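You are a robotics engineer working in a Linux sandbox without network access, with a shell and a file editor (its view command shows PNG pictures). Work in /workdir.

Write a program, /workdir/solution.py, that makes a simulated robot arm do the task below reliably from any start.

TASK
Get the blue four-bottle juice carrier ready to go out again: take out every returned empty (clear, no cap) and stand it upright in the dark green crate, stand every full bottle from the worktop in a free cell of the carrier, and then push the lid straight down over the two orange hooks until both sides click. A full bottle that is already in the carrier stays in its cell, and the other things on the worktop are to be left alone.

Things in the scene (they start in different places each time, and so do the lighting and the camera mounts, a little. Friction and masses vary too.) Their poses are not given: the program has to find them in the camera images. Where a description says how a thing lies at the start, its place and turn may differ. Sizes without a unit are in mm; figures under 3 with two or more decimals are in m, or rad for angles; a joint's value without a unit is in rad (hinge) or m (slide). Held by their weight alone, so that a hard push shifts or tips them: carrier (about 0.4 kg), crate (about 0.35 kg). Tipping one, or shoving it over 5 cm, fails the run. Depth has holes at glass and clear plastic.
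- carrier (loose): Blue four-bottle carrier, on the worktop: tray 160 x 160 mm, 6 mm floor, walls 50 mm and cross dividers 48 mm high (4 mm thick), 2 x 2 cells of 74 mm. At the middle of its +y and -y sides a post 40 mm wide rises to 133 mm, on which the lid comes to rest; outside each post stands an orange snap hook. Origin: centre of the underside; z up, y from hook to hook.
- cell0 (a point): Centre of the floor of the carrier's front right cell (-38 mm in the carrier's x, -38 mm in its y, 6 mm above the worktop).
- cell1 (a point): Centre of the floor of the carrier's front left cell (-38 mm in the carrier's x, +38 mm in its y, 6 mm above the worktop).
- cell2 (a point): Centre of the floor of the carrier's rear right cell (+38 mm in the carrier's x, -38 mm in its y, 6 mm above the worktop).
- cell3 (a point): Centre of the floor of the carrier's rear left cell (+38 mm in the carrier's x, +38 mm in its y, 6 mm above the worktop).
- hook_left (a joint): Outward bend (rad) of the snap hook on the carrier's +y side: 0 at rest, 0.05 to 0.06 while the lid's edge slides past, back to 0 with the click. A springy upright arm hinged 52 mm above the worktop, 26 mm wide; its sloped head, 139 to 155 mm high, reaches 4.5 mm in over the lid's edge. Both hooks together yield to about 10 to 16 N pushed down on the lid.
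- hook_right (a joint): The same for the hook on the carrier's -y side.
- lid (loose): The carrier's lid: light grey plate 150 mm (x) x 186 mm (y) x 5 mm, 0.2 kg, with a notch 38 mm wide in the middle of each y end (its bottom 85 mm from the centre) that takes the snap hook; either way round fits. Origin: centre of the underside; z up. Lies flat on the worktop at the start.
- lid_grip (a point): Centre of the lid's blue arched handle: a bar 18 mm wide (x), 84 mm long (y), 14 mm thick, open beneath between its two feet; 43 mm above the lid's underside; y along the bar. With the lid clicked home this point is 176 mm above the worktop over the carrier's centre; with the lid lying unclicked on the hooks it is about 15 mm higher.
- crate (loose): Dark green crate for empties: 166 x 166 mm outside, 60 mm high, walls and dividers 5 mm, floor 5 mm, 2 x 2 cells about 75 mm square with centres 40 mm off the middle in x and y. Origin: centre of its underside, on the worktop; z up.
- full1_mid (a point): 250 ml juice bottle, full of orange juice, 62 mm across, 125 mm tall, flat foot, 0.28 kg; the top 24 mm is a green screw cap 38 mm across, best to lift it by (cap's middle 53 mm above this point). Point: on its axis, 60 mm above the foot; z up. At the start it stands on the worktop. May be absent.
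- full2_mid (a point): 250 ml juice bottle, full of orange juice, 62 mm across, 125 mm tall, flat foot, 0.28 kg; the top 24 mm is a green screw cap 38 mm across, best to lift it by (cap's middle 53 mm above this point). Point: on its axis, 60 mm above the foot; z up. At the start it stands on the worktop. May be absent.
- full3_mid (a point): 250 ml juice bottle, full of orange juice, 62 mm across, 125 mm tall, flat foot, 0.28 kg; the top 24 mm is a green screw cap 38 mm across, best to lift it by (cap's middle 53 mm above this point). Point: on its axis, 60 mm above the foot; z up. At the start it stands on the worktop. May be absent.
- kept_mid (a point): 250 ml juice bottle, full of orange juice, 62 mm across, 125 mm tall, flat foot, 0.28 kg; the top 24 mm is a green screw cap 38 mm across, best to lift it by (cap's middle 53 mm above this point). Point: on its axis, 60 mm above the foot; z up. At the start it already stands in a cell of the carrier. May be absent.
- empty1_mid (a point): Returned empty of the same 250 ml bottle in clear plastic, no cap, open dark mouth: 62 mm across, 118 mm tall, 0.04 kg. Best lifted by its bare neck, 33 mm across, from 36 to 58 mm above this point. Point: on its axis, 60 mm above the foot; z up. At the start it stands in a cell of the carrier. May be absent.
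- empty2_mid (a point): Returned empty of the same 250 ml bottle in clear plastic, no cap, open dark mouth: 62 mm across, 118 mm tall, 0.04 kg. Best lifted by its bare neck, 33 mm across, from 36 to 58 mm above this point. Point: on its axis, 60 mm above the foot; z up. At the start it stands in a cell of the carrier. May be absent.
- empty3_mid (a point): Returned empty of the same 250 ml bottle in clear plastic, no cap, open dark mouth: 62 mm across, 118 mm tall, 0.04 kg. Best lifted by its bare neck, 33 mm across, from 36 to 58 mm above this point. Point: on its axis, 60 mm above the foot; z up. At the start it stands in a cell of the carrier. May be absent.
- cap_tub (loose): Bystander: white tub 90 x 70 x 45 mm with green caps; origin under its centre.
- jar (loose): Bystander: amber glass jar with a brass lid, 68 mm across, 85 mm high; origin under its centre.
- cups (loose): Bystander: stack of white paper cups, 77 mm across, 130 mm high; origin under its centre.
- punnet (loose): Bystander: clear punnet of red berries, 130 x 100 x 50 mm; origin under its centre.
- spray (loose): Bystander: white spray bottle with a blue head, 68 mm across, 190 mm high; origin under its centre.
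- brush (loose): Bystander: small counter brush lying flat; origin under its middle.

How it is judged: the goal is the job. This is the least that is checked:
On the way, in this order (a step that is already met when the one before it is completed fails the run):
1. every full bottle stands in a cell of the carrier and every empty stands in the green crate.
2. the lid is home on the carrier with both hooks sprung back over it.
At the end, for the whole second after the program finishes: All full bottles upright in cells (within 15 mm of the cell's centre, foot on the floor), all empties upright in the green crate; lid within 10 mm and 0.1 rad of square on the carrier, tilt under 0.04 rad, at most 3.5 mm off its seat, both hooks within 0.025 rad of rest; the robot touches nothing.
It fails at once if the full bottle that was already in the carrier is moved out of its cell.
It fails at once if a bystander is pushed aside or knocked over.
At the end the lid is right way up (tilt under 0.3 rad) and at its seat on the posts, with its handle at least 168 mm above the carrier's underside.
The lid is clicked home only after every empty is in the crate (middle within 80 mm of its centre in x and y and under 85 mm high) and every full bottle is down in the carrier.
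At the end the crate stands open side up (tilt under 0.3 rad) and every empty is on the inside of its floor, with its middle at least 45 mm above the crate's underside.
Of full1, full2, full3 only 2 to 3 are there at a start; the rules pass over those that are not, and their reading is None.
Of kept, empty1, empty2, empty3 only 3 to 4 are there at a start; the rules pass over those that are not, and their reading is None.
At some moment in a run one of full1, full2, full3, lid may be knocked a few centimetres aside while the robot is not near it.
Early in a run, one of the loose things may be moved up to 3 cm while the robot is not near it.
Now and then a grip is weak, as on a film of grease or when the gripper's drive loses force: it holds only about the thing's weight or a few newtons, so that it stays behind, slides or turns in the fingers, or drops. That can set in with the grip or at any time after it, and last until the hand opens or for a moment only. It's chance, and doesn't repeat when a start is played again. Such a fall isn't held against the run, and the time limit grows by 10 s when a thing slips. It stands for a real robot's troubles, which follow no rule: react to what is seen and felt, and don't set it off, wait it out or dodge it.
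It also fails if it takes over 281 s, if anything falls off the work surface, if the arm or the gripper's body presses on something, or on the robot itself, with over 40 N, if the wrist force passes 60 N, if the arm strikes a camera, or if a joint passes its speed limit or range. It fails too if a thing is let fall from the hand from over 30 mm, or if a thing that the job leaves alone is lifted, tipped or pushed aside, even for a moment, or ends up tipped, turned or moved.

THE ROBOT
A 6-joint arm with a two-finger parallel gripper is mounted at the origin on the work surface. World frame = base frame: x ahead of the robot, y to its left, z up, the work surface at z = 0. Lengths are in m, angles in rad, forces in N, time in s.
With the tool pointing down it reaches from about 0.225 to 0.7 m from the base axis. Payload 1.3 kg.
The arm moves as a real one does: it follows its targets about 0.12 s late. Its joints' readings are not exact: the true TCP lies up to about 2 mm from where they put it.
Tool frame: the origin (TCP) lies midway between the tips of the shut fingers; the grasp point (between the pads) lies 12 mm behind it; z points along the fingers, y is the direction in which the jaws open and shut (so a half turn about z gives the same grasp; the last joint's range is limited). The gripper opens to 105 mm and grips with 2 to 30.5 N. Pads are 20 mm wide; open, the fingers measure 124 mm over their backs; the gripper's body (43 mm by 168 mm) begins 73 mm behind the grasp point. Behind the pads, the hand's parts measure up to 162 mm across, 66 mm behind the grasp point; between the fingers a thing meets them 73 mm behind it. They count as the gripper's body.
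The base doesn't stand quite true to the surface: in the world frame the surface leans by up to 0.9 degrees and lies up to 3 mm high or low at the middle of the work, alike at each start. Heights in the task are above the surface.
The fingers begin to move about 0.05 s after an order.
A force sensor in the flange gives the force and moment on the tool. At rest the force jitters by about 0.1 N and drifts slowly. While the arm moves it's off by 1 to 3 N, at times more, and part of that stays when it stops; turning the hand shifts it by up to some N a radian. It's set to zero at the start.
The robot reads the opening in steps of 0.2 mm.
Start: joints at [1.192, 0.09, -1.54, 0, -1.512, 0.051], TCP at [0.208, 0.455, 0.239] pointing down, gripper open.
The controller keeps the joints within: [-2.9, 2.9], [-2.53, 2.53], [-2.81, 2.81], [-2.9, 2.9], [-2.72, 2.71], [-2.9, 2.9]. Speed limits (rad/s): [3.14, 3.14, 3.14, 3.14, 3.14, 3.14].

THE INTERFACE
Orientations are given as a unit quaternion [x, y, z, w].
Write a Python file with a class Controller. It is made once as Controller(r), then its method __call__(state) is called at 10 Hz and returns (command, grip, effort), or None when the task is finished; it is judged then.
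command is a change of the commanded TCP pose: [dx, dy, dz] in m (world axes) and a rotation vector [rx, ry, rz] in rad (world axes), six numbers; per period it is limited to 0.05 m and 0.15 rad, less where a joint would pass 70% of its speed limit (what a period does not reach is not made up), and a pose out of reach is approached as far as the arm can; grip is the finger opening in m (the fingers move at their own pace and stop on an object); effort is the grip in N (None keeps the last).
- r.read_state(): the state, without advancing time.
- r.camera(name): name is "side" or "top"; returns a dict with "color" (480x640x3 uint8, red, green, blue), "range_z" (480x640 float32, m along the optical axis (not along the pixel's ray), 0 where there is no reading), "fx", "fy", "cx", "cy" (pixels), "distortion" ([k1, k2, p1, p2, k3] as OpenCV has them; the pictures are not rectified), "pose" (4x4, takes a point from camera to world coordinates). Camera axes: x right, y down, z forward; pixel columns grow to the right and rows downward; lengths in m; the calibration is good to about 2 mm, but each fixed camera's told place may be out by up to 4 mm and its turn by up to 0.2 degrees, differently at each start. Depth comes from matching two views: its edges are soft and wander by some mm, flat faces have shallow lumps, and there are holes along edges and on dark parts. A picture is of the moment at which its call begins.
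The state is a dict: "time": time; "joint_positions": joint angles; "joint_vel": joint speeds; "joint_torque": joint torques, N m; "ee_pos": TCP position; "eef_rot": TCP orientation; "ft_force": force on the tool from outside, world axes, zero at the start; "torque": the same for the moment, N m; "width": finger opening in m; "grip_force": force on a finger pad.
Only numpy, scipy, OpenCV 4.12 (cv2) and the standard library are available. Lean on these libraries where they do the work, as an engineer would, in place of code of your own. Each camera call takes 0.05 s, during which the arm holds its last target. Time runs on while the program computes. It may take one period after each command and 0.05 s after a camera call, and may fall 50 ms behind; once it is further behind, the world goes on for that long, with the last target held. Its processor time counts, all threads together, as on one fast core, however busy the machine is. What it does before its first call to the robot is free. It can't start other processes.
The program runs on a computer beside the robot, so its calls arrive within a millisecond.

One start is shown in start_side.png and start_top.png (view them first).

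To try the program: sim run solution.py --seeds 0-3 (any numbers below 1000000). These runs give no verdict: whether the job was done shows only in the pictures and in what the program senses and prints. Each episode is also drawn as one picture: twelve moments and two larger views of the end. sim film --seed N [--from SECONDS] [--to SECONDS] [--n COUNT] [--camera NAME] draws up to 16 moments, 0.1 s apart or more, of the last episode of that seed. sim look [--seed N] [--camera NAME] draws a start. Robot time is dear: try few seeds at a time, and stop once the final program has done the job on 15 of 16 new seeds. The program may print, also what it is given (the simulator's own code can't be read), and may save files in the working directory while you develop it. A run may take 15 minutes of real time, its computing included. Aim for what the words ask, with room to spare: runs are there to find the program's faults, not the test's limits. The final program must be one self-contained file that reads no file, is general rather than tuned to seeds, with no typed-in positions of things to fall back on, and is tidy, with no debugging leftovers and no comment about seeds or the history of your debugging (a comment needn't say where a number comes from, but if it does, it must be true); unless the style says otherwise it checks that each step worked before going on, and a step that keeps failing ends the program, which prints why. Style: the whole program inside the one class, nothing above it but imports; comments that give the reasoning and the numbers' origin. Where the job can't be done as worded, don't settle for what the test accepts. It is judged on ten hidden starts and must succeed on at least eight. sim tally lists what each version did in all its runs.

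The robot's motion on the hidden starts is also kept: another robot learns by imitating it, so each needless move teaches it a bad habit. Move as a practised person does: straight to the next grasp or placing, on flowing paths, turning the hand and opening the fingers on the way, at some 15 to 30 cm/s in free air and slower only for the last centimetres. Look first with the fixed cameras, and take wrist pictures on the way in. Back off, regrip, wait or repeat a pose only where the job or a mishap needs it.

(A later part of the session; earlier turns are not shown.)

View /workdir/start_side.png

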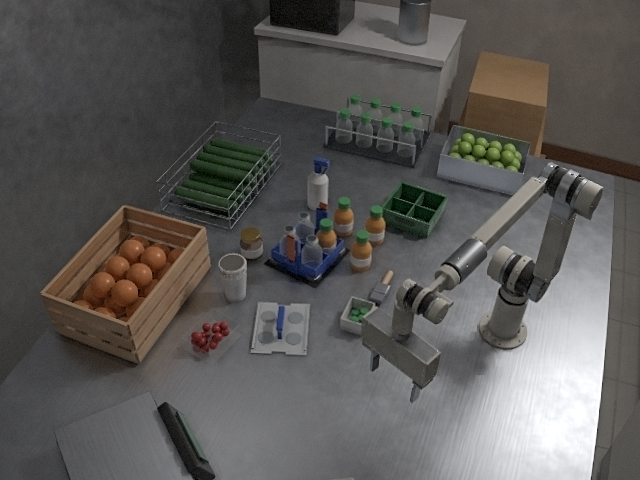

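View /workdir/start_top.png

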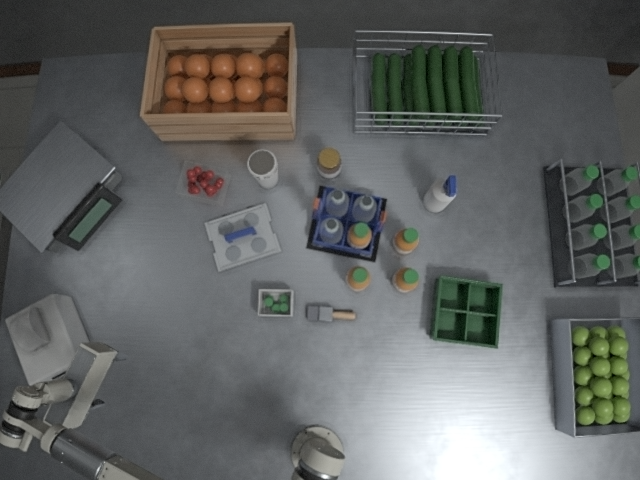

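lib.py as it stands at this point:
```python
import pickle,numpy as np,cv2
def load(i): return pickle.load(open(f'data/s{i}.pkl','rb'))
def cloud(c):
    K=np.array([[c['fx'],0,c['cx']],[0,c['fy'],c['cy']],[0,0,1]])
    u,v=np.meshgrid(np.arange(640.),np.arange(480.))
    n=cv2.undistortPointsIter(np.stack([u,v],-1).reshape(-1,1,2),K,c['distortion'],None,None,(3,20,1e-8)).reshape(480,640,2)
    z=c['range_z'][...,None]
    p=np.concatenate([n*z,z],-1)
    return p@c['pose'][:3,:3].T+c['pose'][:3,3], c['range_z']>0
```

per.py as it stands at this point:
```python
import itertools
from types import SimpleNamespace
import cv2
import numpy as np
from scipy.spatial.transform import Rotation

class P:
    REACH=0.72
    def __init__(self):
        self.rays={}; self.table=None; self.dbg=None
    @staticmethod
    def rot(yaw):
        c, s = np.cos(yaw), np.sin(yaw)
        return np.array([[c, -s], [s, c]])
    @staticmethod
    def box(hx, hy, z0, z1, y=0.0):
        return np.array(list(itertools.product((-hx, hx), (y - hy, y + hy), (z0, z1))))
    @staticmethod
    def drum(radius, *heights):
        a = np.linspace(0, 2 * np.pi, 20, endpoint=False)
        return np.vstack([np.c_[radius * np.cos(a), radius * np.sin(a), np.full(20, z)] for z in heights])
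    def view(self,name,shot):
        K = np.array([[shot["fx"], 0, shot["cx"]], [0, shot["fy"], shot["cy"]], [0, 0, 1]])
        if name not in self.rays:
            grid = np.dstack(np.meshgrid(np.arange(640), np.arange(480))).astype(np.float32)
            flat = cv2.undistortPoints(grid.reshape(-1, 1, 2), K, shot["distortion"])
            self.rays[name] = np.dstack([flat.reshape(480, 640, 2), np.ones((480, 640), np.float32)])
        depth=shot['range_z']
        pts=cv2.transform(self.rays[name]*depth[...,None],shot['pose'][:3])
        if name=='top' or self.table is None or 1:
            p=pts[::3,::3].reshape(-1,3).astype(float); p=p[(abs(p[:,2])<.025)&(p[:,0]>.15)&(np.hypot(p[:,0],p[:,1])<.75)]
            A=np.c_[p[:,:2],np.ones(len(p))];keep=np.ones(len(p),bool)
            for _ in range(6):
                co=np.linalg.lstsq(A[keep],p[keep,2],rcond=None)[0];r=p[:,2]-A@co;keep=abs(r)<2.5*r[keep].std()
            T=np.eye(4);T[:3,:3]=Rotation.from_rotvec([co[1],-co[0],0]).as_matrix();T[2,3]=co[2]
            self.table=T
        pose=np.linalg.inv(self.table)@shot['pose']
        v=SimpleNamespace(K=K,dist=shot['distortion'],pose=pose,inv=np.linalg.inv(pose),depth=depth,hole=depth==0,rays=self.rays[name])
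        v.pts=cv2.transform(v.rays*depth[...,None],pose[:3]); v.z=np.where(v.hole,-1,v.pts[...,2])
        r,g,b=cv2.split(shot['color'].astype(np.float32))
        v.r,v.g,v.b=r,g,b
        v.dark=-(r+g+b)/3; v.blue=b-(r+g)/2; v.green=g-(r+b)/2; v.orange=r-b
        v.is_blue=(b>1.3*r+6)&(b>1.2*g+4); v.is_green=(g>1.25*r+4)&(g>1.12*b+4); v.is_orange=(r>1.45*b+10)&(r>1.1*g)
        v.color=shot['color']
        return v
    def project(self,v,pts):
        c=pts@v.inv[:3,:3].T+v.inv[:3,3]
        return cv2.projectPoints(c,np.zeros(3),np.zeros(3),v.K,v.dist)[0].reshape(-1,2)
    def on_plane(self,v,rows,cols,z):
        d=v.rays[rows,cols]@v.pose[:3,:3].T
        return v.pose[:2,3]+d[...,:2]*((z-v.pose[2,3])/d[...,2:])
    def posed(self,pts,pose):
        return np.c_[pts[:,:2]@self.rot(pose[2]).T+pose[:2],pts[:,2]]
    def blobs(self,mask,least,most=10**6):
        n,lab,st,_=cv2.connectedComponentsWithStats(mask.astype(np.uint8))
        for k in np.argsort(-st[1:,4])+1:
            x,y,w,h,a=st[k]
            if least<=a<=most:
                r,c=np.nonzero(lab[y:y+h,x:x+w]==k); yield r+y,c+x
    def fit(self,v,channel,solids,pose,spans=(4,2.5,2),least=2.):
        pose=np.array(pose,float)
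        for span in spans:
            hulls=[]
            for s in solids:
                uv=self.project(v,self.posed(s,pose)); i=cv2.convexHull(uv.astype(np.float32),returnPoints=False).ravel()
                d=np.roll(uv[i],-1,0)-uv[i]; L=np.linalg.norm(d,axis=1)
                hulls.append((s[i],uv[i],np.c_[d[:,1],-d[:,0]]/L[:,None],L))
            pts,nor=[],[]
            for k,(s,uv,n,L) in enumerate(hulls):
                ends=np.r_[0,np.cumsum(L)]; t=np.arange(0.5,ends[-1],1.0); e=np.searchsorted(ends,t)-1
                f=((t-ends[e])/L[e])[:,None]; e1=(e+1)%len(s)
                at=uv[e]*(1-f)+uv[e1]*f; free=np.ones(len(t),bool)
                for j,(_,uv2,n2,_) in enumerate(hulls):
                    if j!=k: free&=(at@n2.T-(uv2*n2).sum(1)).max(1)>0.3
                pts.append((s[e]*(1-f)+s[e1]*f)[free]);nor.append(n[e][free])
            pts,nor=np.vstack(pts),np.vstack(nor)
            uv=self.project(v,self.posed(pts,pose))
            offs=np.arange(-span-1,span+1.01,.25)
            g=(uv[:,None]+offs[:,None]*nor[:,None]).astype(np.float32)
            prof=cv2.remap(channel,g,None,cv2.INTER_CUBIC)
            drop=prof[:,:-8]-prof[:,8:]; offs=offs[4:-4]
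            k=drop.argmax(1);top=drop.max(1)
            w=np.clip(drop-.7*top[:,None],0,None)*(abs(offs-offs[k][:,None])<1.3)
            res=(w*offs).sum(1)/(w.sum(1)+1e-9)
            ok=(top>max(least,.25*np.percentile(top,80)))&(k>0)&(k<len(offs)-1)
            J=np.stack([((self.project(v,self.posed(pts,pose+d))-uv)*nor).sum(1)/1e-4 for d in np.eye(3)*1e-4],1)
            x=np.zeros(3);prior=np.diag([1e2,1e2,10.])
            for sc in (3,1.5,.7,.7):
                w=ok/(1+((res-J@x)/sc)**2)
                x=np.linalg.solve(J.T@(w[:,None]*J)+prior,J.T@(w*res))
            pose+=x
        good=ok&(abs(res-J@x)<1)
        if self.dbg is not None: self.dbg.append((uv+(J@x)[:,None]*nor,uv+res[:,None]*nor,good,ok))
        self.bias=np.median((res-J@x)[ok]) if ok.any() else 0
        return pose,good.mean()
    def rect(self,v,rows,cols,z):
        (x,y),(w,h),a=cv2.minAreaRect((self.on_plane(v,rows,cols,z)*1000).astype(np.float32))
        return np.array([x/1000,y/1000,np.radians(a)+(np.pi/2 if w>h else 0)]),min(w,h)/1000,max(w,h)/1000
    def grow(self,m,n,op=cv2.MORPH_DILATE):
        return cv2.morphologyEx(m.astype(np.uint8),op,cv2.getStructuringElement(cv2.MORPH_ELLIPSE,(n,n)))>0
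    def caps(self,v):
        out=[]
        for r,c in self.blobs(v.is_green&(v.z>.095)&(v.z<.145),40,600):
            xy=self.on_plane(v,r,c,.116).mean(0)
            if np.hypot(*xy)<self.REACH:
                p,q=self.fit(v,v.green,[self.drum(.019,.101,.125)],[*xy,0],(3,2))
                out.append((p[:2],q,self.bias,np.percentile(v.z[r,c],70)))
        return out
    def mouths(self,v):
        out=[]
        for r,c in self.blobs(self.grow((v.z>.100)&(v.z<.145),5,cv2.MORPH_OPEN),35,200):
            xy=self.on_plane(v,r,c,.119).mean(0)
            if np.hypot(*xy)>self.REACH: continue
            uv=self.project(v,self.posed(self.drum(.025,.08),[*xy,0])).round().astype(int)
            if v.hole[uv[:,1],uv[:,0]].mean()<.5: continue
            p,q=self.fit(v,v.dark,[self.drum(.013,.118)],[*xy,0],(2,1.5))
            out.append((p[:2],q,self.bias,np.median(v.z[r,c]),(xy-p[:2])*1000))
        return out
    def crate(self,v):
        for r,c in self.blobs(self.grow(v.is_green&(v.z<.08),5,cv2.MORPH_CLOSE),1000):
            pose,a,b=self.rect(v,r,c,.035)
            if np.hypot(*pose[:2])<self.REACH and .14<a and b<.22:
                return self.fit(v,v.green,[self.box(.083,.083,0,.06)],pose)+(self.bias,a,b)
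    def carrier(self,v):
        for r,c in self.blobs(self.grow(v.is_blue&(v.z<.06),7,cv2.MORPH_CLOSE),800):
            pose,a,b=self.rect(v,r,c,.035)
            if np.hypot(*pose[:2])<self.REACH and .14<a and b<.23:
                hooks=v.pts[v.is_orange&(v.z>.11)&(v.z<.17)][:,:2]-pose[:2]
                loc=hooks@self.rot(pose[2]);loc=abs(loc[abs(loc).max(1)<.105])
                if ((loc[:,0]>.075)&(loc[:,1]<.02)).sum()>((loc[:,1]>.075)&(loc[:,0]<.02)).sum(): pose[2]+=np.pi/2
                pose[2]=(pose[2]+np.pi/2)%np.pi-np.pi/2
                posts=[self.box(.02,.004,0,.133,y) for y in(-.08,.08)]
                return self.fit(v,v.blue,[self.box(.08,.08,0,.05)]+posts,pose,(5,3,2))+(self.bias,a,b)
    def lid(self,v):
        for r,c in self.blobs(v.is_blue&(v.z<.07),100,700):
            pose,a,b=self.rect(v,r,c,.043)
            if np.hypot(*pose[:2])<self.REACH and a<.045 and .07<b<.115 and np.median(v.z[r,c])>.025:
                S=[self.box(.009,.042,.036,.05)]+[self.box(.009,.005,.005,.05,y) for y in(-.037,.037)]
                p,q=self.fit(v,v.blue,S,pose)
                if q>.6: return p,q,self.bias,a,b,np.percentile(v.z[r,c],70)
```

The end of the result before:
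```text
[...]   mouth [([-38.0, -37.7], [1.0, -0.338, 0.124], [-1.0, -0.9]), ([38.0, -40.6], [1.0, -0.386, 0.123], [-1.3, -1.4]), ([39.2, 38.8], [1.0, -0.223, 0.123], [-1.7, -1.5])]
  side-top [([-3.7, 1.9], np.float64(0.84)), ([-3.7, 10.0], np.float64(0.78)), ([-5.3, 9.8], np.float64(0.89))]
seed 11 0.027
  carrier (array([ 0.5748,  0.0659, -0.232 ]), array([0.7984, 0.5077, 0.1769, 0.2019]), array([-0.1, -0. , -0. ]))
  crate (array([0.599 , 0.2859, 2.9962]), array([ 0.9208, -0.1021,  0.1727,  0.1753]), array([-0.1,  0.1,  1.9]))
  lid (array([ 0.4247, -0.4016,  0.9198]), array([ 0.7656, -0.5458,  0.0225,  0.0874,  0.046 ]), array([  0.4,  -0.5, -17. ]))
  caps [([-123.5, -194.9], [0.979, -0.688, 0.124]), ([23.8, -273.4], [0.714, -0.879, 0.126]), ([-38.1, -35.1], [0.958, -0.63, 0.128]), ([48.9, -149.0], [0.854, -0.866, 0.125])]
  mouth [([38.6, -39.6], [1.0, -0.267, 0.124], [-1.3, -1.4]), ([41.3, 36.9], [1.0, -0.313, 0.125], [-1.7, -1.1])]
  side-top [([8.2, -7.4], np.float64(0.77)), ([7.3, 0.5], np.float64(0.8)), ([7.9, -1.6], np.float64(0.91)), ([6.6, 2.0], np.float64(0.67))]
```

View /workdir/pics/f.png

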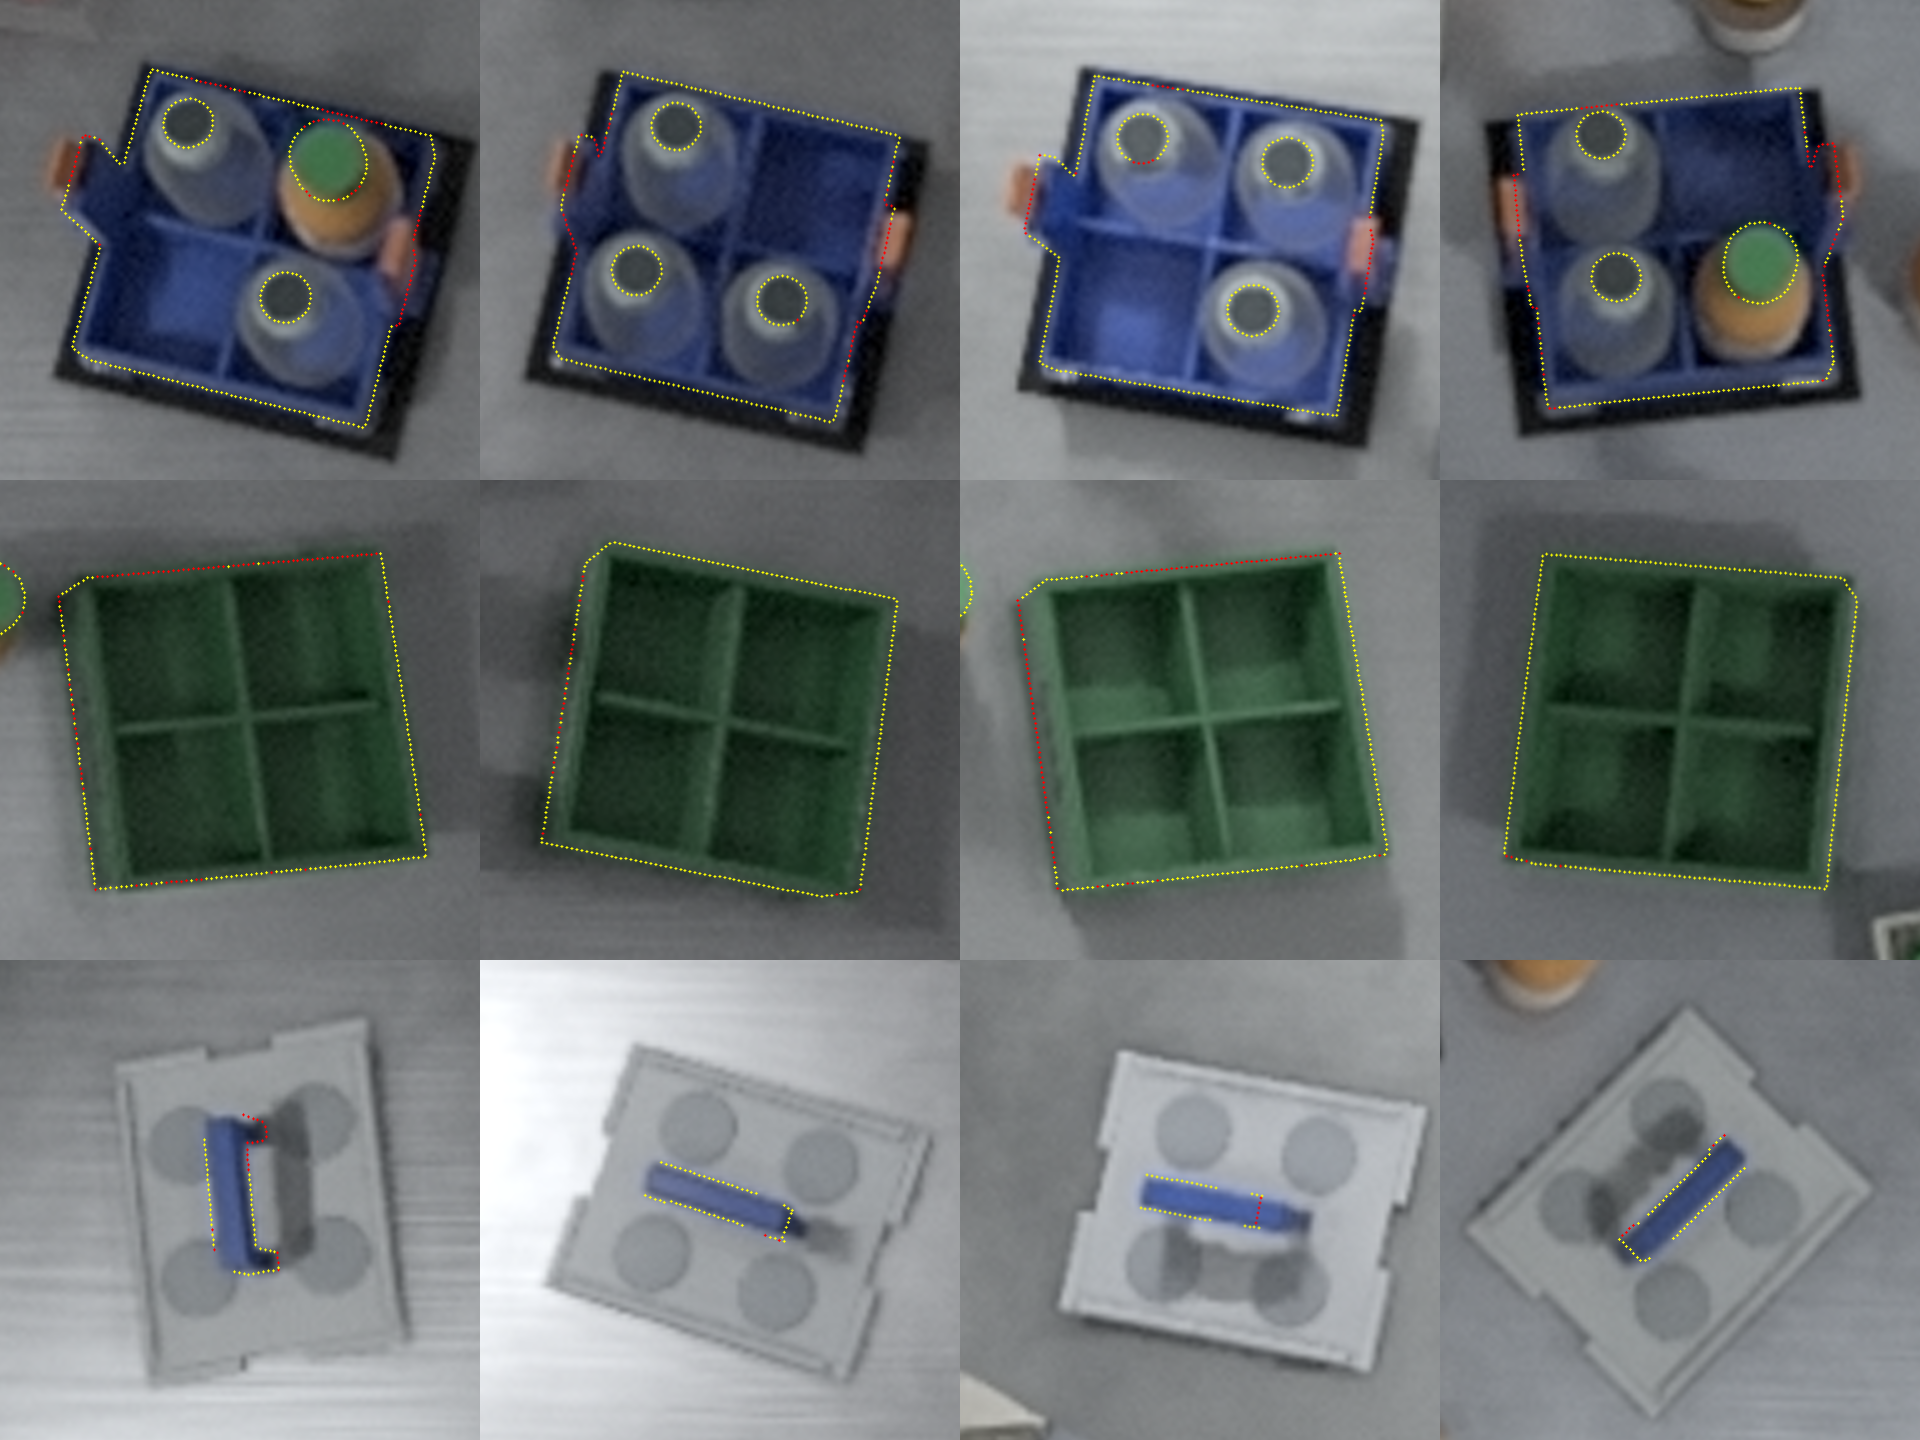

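```bash
cd /workdir; cat > v6.py <<'E'
from lib import *
from per import P
np.set_printoptions(precision=4,suppress=True,linewidth=200)
def ortho(p,v,pose,z,half=.11,res=.0005):
    g=np.arange(-half,half,res)+res/2;X,Y=np.meshgrid(g,g)
    uv=p.project(v,p.posed(np.c_[X.ravel(),Y.ravel(),np.full(X.size,z)],pose)).reshape(len(g),len(g),2).astype(np.float32)
    return cv2.remap(v.color[...,::-1].copy(),uv,None,cv2.INTER_CUBIC)
A=[];B=[];C=[]
for i in range(12):
  d=load(i);p=P();v=p.view('top',d['top0'])
  pose=p.lid(v)[0]
  S=[p.drum(.019,.005)+[x,y,0] for x in(-.038,.038) for y in(-.038,.038)]
  q,g=p.fit(v,v.dark,S,pose,(4,3,2,2));print(((q-pose)*1000).round(1),g,p.bias)
  A.append(ortho(p,v,q,.005))
  B.append(ortho(p,v,p.carrier(v)[0],.05));C.append(ortho(p,v,p.crate(v)[0],.06))
D=[ortho(p,v,p.carrier(v)[0],.15) for p,v in((p,p.view('top',load(i)['top0'])) for i in range(12))]
im=np.hstack([np.median(x,0).astype(np.uint8) for x in(A,B,C,D)])
im=cv2.convertScaleAbs(im,alpha=1.4)
for k in range(4):
  for t in range(0,440,20): im[0:6+6*(t==220),k*440+t]=(0,0,255);im[t,k*440:k*440+6+6*(t==220)]=(0,0,255)
cv2.imwrite('pics/f.png',im)
E
python3 v6.py
```

View /workdir/pics/f.png

```text
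[-2.1  3.6 11.6] 0.4036144578313253 0.5416348205963714
[-3.6  0.2 22.1] 0.46296296296296297 0.7469445902060761
[-2.5 -6.4  2.7] 0.49696969696969695 0.44179417520321185
[ -0.1  -6.2 -47.1] 0.4723926380368098 0.23064612509747645
[-2.6  3.5 18.1] 0.43670886075949367 0.8822542058648226
[2.6 0.3 8.2] 0.5207100591715976 0.24060004001251745
[-1.5  2.1 28.2] 0.42168674698795183 0.41366260734082305
[ 1.9 -0.1 -0.7] 0.2909090909090909 -0.2991411502767152
[-2.   5.3 19.8] 0.4727272727272727 0.6772414020973799
[-6.9  1.1 -1.9] 0.4876543209876543 0.5375307826621432
[  1.5  -6.6 -20.1] 0.48148148148148145 0.4528028525959119
[ -5.4  -0.2 -38.2] 0.40606060606060607 0.5399876453803272
```

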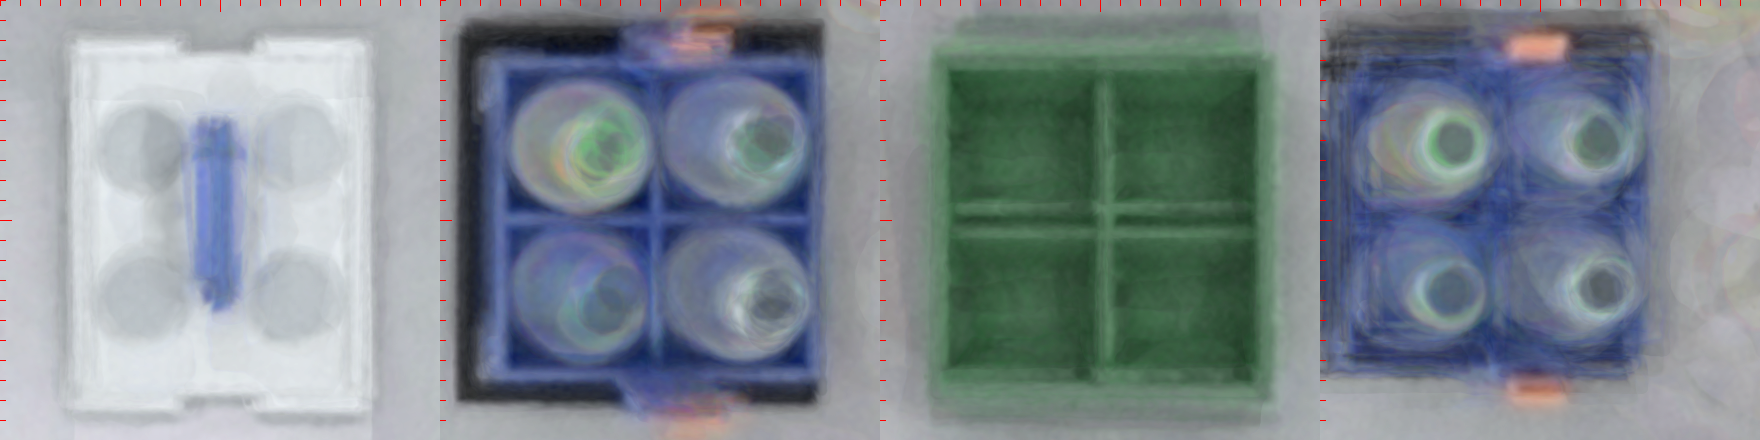

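```bash
cd /workdir; python3 - <<'E'
s=open('per.py').read()
a=s.index('    def fit(');b=s.index('    def rect(')
s=s[:a]+'''    def fit(self,v,channel,solids,pose,spans=(4,2.5,2),ridge=False):
        pose=np.array(pose,float)
        pts,nor=[],[]
        for s in solids:
            uv=self.project(v,self.posed(s,pose)); i=cv2.convexHull(uv.astype(np.float32),returnPoints=False).ravel()
            d=np.roll(uv[i],-1,0)-uv[i]; L=np.linalg.norm(d,axis=1)
            ends=np.r_[0,np.cumsum(L)]; t=np.arange(0.5,ends[-1]); e=np.searchsorted(ends,t)-1
            f=((t-ends[e])/L[e])[:,None]
            pts.append(s[i][e]*(1-f)+s[np.roll(i,-1)][e]*f);nor.append((d[:,::-1]*[1,-1]/L[:,None])[e])
        pts,nor=np.vstack(pts),np.vstack(nor)
        for span in spans:
            uv=self.project(v,self.posed(pts,pose))
            offs=np.arange(-span-1.5,span+1.51,.25)
            g=(uv[:,None]+offs[:,None]*nor[:,None]).astype(np.float32)
            prof=cv2.remap(channel,g,None,cv2.INTER_CUBIC)
            drop=prof[:,6:-6]-np.maximum(prof[:,:-12],prof[:,12:]) if ridge else prof[:,2:-10]-prof[:,10:-2]
            offs=offs[6:-6]
            k=drop.argmax(1);top=drop.max(1)
            w=np.clip(drop-.7*top[:,None],0,None)*(abs(offs-offs[k][:,None])<1.3)
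            res=(w*offs).sum(1)/(w.sum(1)+1e-9)
            ok=(top>max(2,.3*np.median(top)))&(k>0)&(k<len(offs)-1)
            J=np.stack([((self.project(v,self.posed(pts,pose+d))-uv)*nor).sum(1)/1e-4 for d in np.eye(3)*1e-4]+[np.ones(len(uv))],1)
            x=np.zeros(4);prior=np.diag([1e2,1e2,10.,5])
            for sc in (3,1.5,.7,.5,.5):
                w=ok/(1+((res-J@x)/sc)**2)
                x=np.linalg.solve(J.T@(w[:,None]*J)+prior,J.T@(w*res))
            pose+=x[:3]
        good=ok&(abs(res-J@x)<.8)
        if self.dbg is not None: self.dbg.append((uv+(J@x)[:,None]*nor,uv+res[:,None]*nor,good,ok))
        self.bias=x[3]
        return pose,good.mean()
'''+s[b:]
a=s.index('                posts=')
s=s[:a]+'''                p0,q0=self.fit(v,v.blue,[self.box(.08,.08,0,.05)],pose,(5,3,2))
                cells=[self.box(.039,.039,.049,.049)+[x,y,0] for x in(-.039,.039) for y in(-.039,.039)]
                p,q=self.fit(v,v.b,cells,p0,(2,1.5),True)
                return p,q,q0,self.bias,*((p-p0)*1000)
    def lid(self,v):
        for r,c in self.blobs(v.is_blue&(v.z>.025)&(v.z<.07),70,700):
            pose,a,b=self.rect(v,r,c,.045)
            if np.hypot(*pose[:2])<self.REACH and a<.04 and .06<b<.105:
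                S=[self.drum(.021,.005)+[x,y,0] for x in(-.038,.038) for y in(-.038,.038)]
                p,q=self.fit(v,v.dark,S,pose,(3,2,1.5,1.5))
                return p,q,self.bias,a,b,*((p-pose)*1000)
'''
open('per.py','w').write(s)
E
cat > v6.py <<'E'
from lib import *
from per import P
np.set_printoptions(precision=3,suppress=True,linewidth=200)
def ortho(p,v,pose,z,half=.11,res=.0005):
    g=np.arange(-half,half,res)+res/2;X,Y=np.meshgrid(g,g)
    uv=p.project(v,p.posed(np.c_[X.ravel(),Y.ravel(),np.full(X.size,z)],pose)).reshape(len(g),len(g),2).astype(np.float32)
    return cv2.remap(v.color[...,::-1].copy(),uv,None,cv2.INTER_CUBIC)
A=[];B=[];C=[];D=[];C2=[];M=[];K=[]
for i in range(12):
  d=load(i);p=P();v=p.view('top',d['top0']);v1=p.view('top',d['top1'])
  l,c,k=p.lid(v),p.carrier(v),p.crate(v)
  print(i,np.array(l[1:]),((p.lid(v1)[0]-l[0])*1000).round(1),np.array(c[1:]),np.array(k[1:3]))
  A.append(ortho(p,v,l[0],.005));B.append(ortho(p,v,c[0],.05));D.append(ortho(p,v,c[0],.15))
  kk=k[0].copy();kk[2]=(kk[2]+.78)%(np.pi/2)-.78
  (C if kk[1]>0 else C2).append(ortho(p,v,kk,.06))
  for L,f in((M,p.mouths),(K,p.caps)):
   for m in f(v):
    x=(m[0]-c[0][:2])@p.rot(c[0][2])
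    if abs(x).max()<.06:L.append(x-np.sign(x)*.038)
for L in(M,K):print(np.mean(L,0)*1000,np.std(L,0)*1000)
med=lambda x:np.median(x,0).astype(np.uint8)
im=np.vstack([np.hstack([med(x) for x in(A,B,D)]),np.hstack([med(x) for x in(C,C2,A[:3])])])
im=cv2.convertScaleAbs(im,alpha=1.4)
for j in(0,440):
 for k in range(3):
  for t in (54,220,386): im[j:j+440:4,k*440+t]=(0,0,255);im[j+t,k*440:k*440+440:4]=(0,0,255)
cv2.imwrite('pics/f.png',im)
E
python3 v6.py
```

View /workdir/pics/f.png

```text
0 [  0.781   0.685   0.026   0.084   1.691   2.549 -35.582] [-0.   0.1  0.8] [ 0.542  0.776 -0.017 -2.746 -0.833  2.464] [0.837 0.729]
1 [  0.938   0.536   0.019   0.09    2.522   3.302 -11.427] [0.  0.  0.2] [ 0.497  0.674 -0.218 -3.429 -1.269 -9.649] [0.781 0.39 ]
2 [ 0.989  0.684  0.016  0.084  1.423  4.304 12.154] [ 0.1 -0.   0.2] [ 0.637  0.736 -0.116 -1.459  1.152  7.355] [ 0.861 -0.153]
3 [  0.894   0.657   0.014   0.083   0.832   1.314 -12.175] [-0.1 -0.1  0.7] [ 0.581  0.804  0.018 -1.665  1.134  6.286] [0.862 0.205]
4 [ 0.92   0.528  0.02   0.083  2.543  2.595 40.962] [0.  0.1 0.3] [ 0.642  0.732  0.05  -2.567  0.025 -3.214] [0.988 0.052]
5 [  0.919   0.583   0.023   0.083   0.069  -1.034 -39.715] [-0.1  0.1  0.2] [ 0.529  0.759  0.036 -2.453 -0.064 -4.464] [0.84  0.788]
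6 [ 0.849  0.564  0.018  0.084  1.377 -1.373  8.912] [-0.   0.1  2.5] [ 0.637  0.889 -0.039 -2.505 -0.323 -4.601] [ 0.646 -0.032]
7 [ 0.995  0.613  0.017  0.086 -0.352  3.147 24.244] [-0.   0.1  0.2] [ 0.703  0.857 -0.101 -0.673 -0.193 -3.308] [0.737 0.837]
8 [ 0.951  0.474  0.014  0.082  2.026 -0.469  8.908] [-0.   0.   1.4] [ 0.539  0.68  -0.032 -2.318 -1.734  9.   ] [0.936 0.298]
9 [  0.916   0.521   0.017   0.083  -0.073  -1.783 -12.056] [ 0.   0.1 -0. ] [ 0.529  0.579 -0.014 -2.487 -0.185  0.182] [ 0.744 -0.249]
10 [ 0.899  0.548  0.017  0.082  1.251  1.301 15.962] [-0.   0.   0.4] [ 0.618  0.853 -0.071 -1.354 -1.326 -5.403] [0.758 0.652]
11 [ 0.83   0.586  0.02   0.086  2.793 -2.569 15.552] [ 0.  -0.   0.2] [ 0.626  0.803  0.022 -3.813 -1.385 -5.49 ] [ 0.858 -0.109]
[ 2.514 -0.184] [1.98  1.999]
[3.662 0.652] [1.481 2.091]
```

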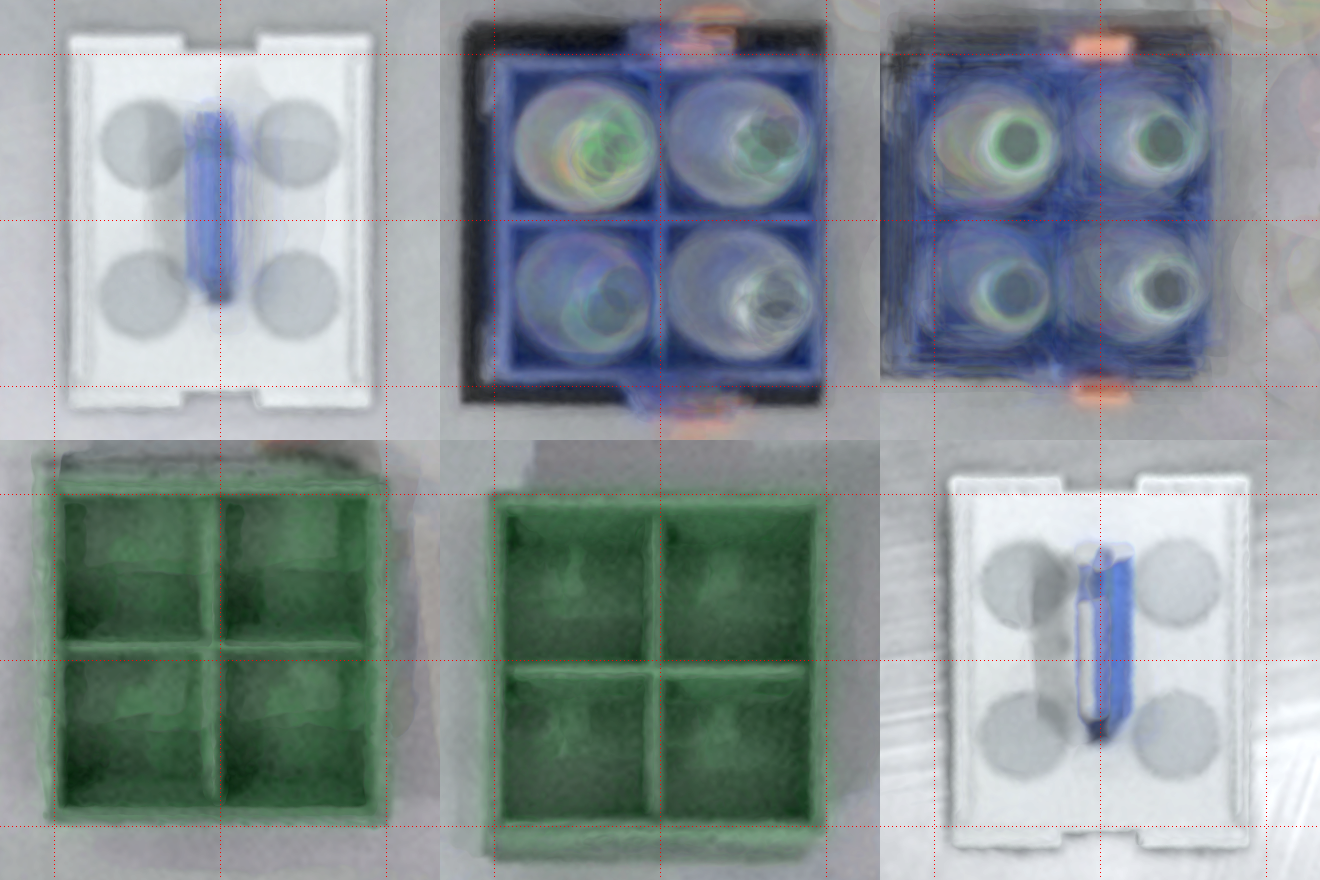

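```bash
cd /workdir; python3 - <<'E'
s=open('per.py').read()
s=s.replace("return self.fit(v,v.green,[self.box(.083,.083,0,.06)],pose)+(self.bias,a,b)","""p0,q0=self.fit(v,v.green,[self.box(.083,.083,.015,.06)],pose,(4,2.5))
                p,q=self.fit(v,v.dark,[self.box(.078,.078,.06,.06)],p0,(2,1.5))
                return p,q,self.bias,q0,*((p-p0)*1000)""")
s=s.replace("p,q=self.fit(v,v.green,[self.drum(.019,.101,.125)]","f=.006*(abs(xy-self.C[:2]).max()<.08)\n                p,q=self.fit(v,v.green,[self.drum(.018,.101+f,.125+f)]").replace("self.drum(.013,.118)","self.drum(.012,.124)").replace("self.drum(.021,","self.drum(.0225,")
s=s.replace("return p,q,q0,self.bias","self.C=p\n                return p,q,q0,self.bias")
open('per.py','w').write(s)
E
sed -i 's/print(i,.*/print(i,np.array(k[1:]))/' v6.py; python3 v6.py
```

View /workdir/pics/f.png

```text
0 [ 0.925 -0.04   0.824 -0.417 -0.025  0.745]
1 [ 0.991 -0.159  0.82  -1.152  2.089  2.121]
2 [ 0.968 -0.079  0.938 -1.32   2.889 -2.627]
3 [ 0.982  0.047  0.877 -1.775  2.146 -1.461]
4 [ 0.956 -0.139  0.996 -0.554  3.063 -2.703]
5 [ 0.684 -0.051  0.757 -0.979 -0.439 -0.545]
6 [ 0.892 -0.03   0.807 -1.357 -4.49  -7.858]
7 [ 0.974 -0.03   0.562 -0.815  3.309 16.616]
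8 [ 0.956 -0.096  0.976 -1.049 -2.035 -1.733]
9 [ 0.609 -0.047  0.827 -2.982  1.89  -8.645]
10 [ 0.919 -0.103  0.81  -0.558  1.553  7.872]
11 [ 0.963  0.041  0.932 -1.979 -3.387 -2.762]
[ 1.223 -0.488] [1.904 1.85 ]
[2.413 0.455] [1.188 1.882]
```

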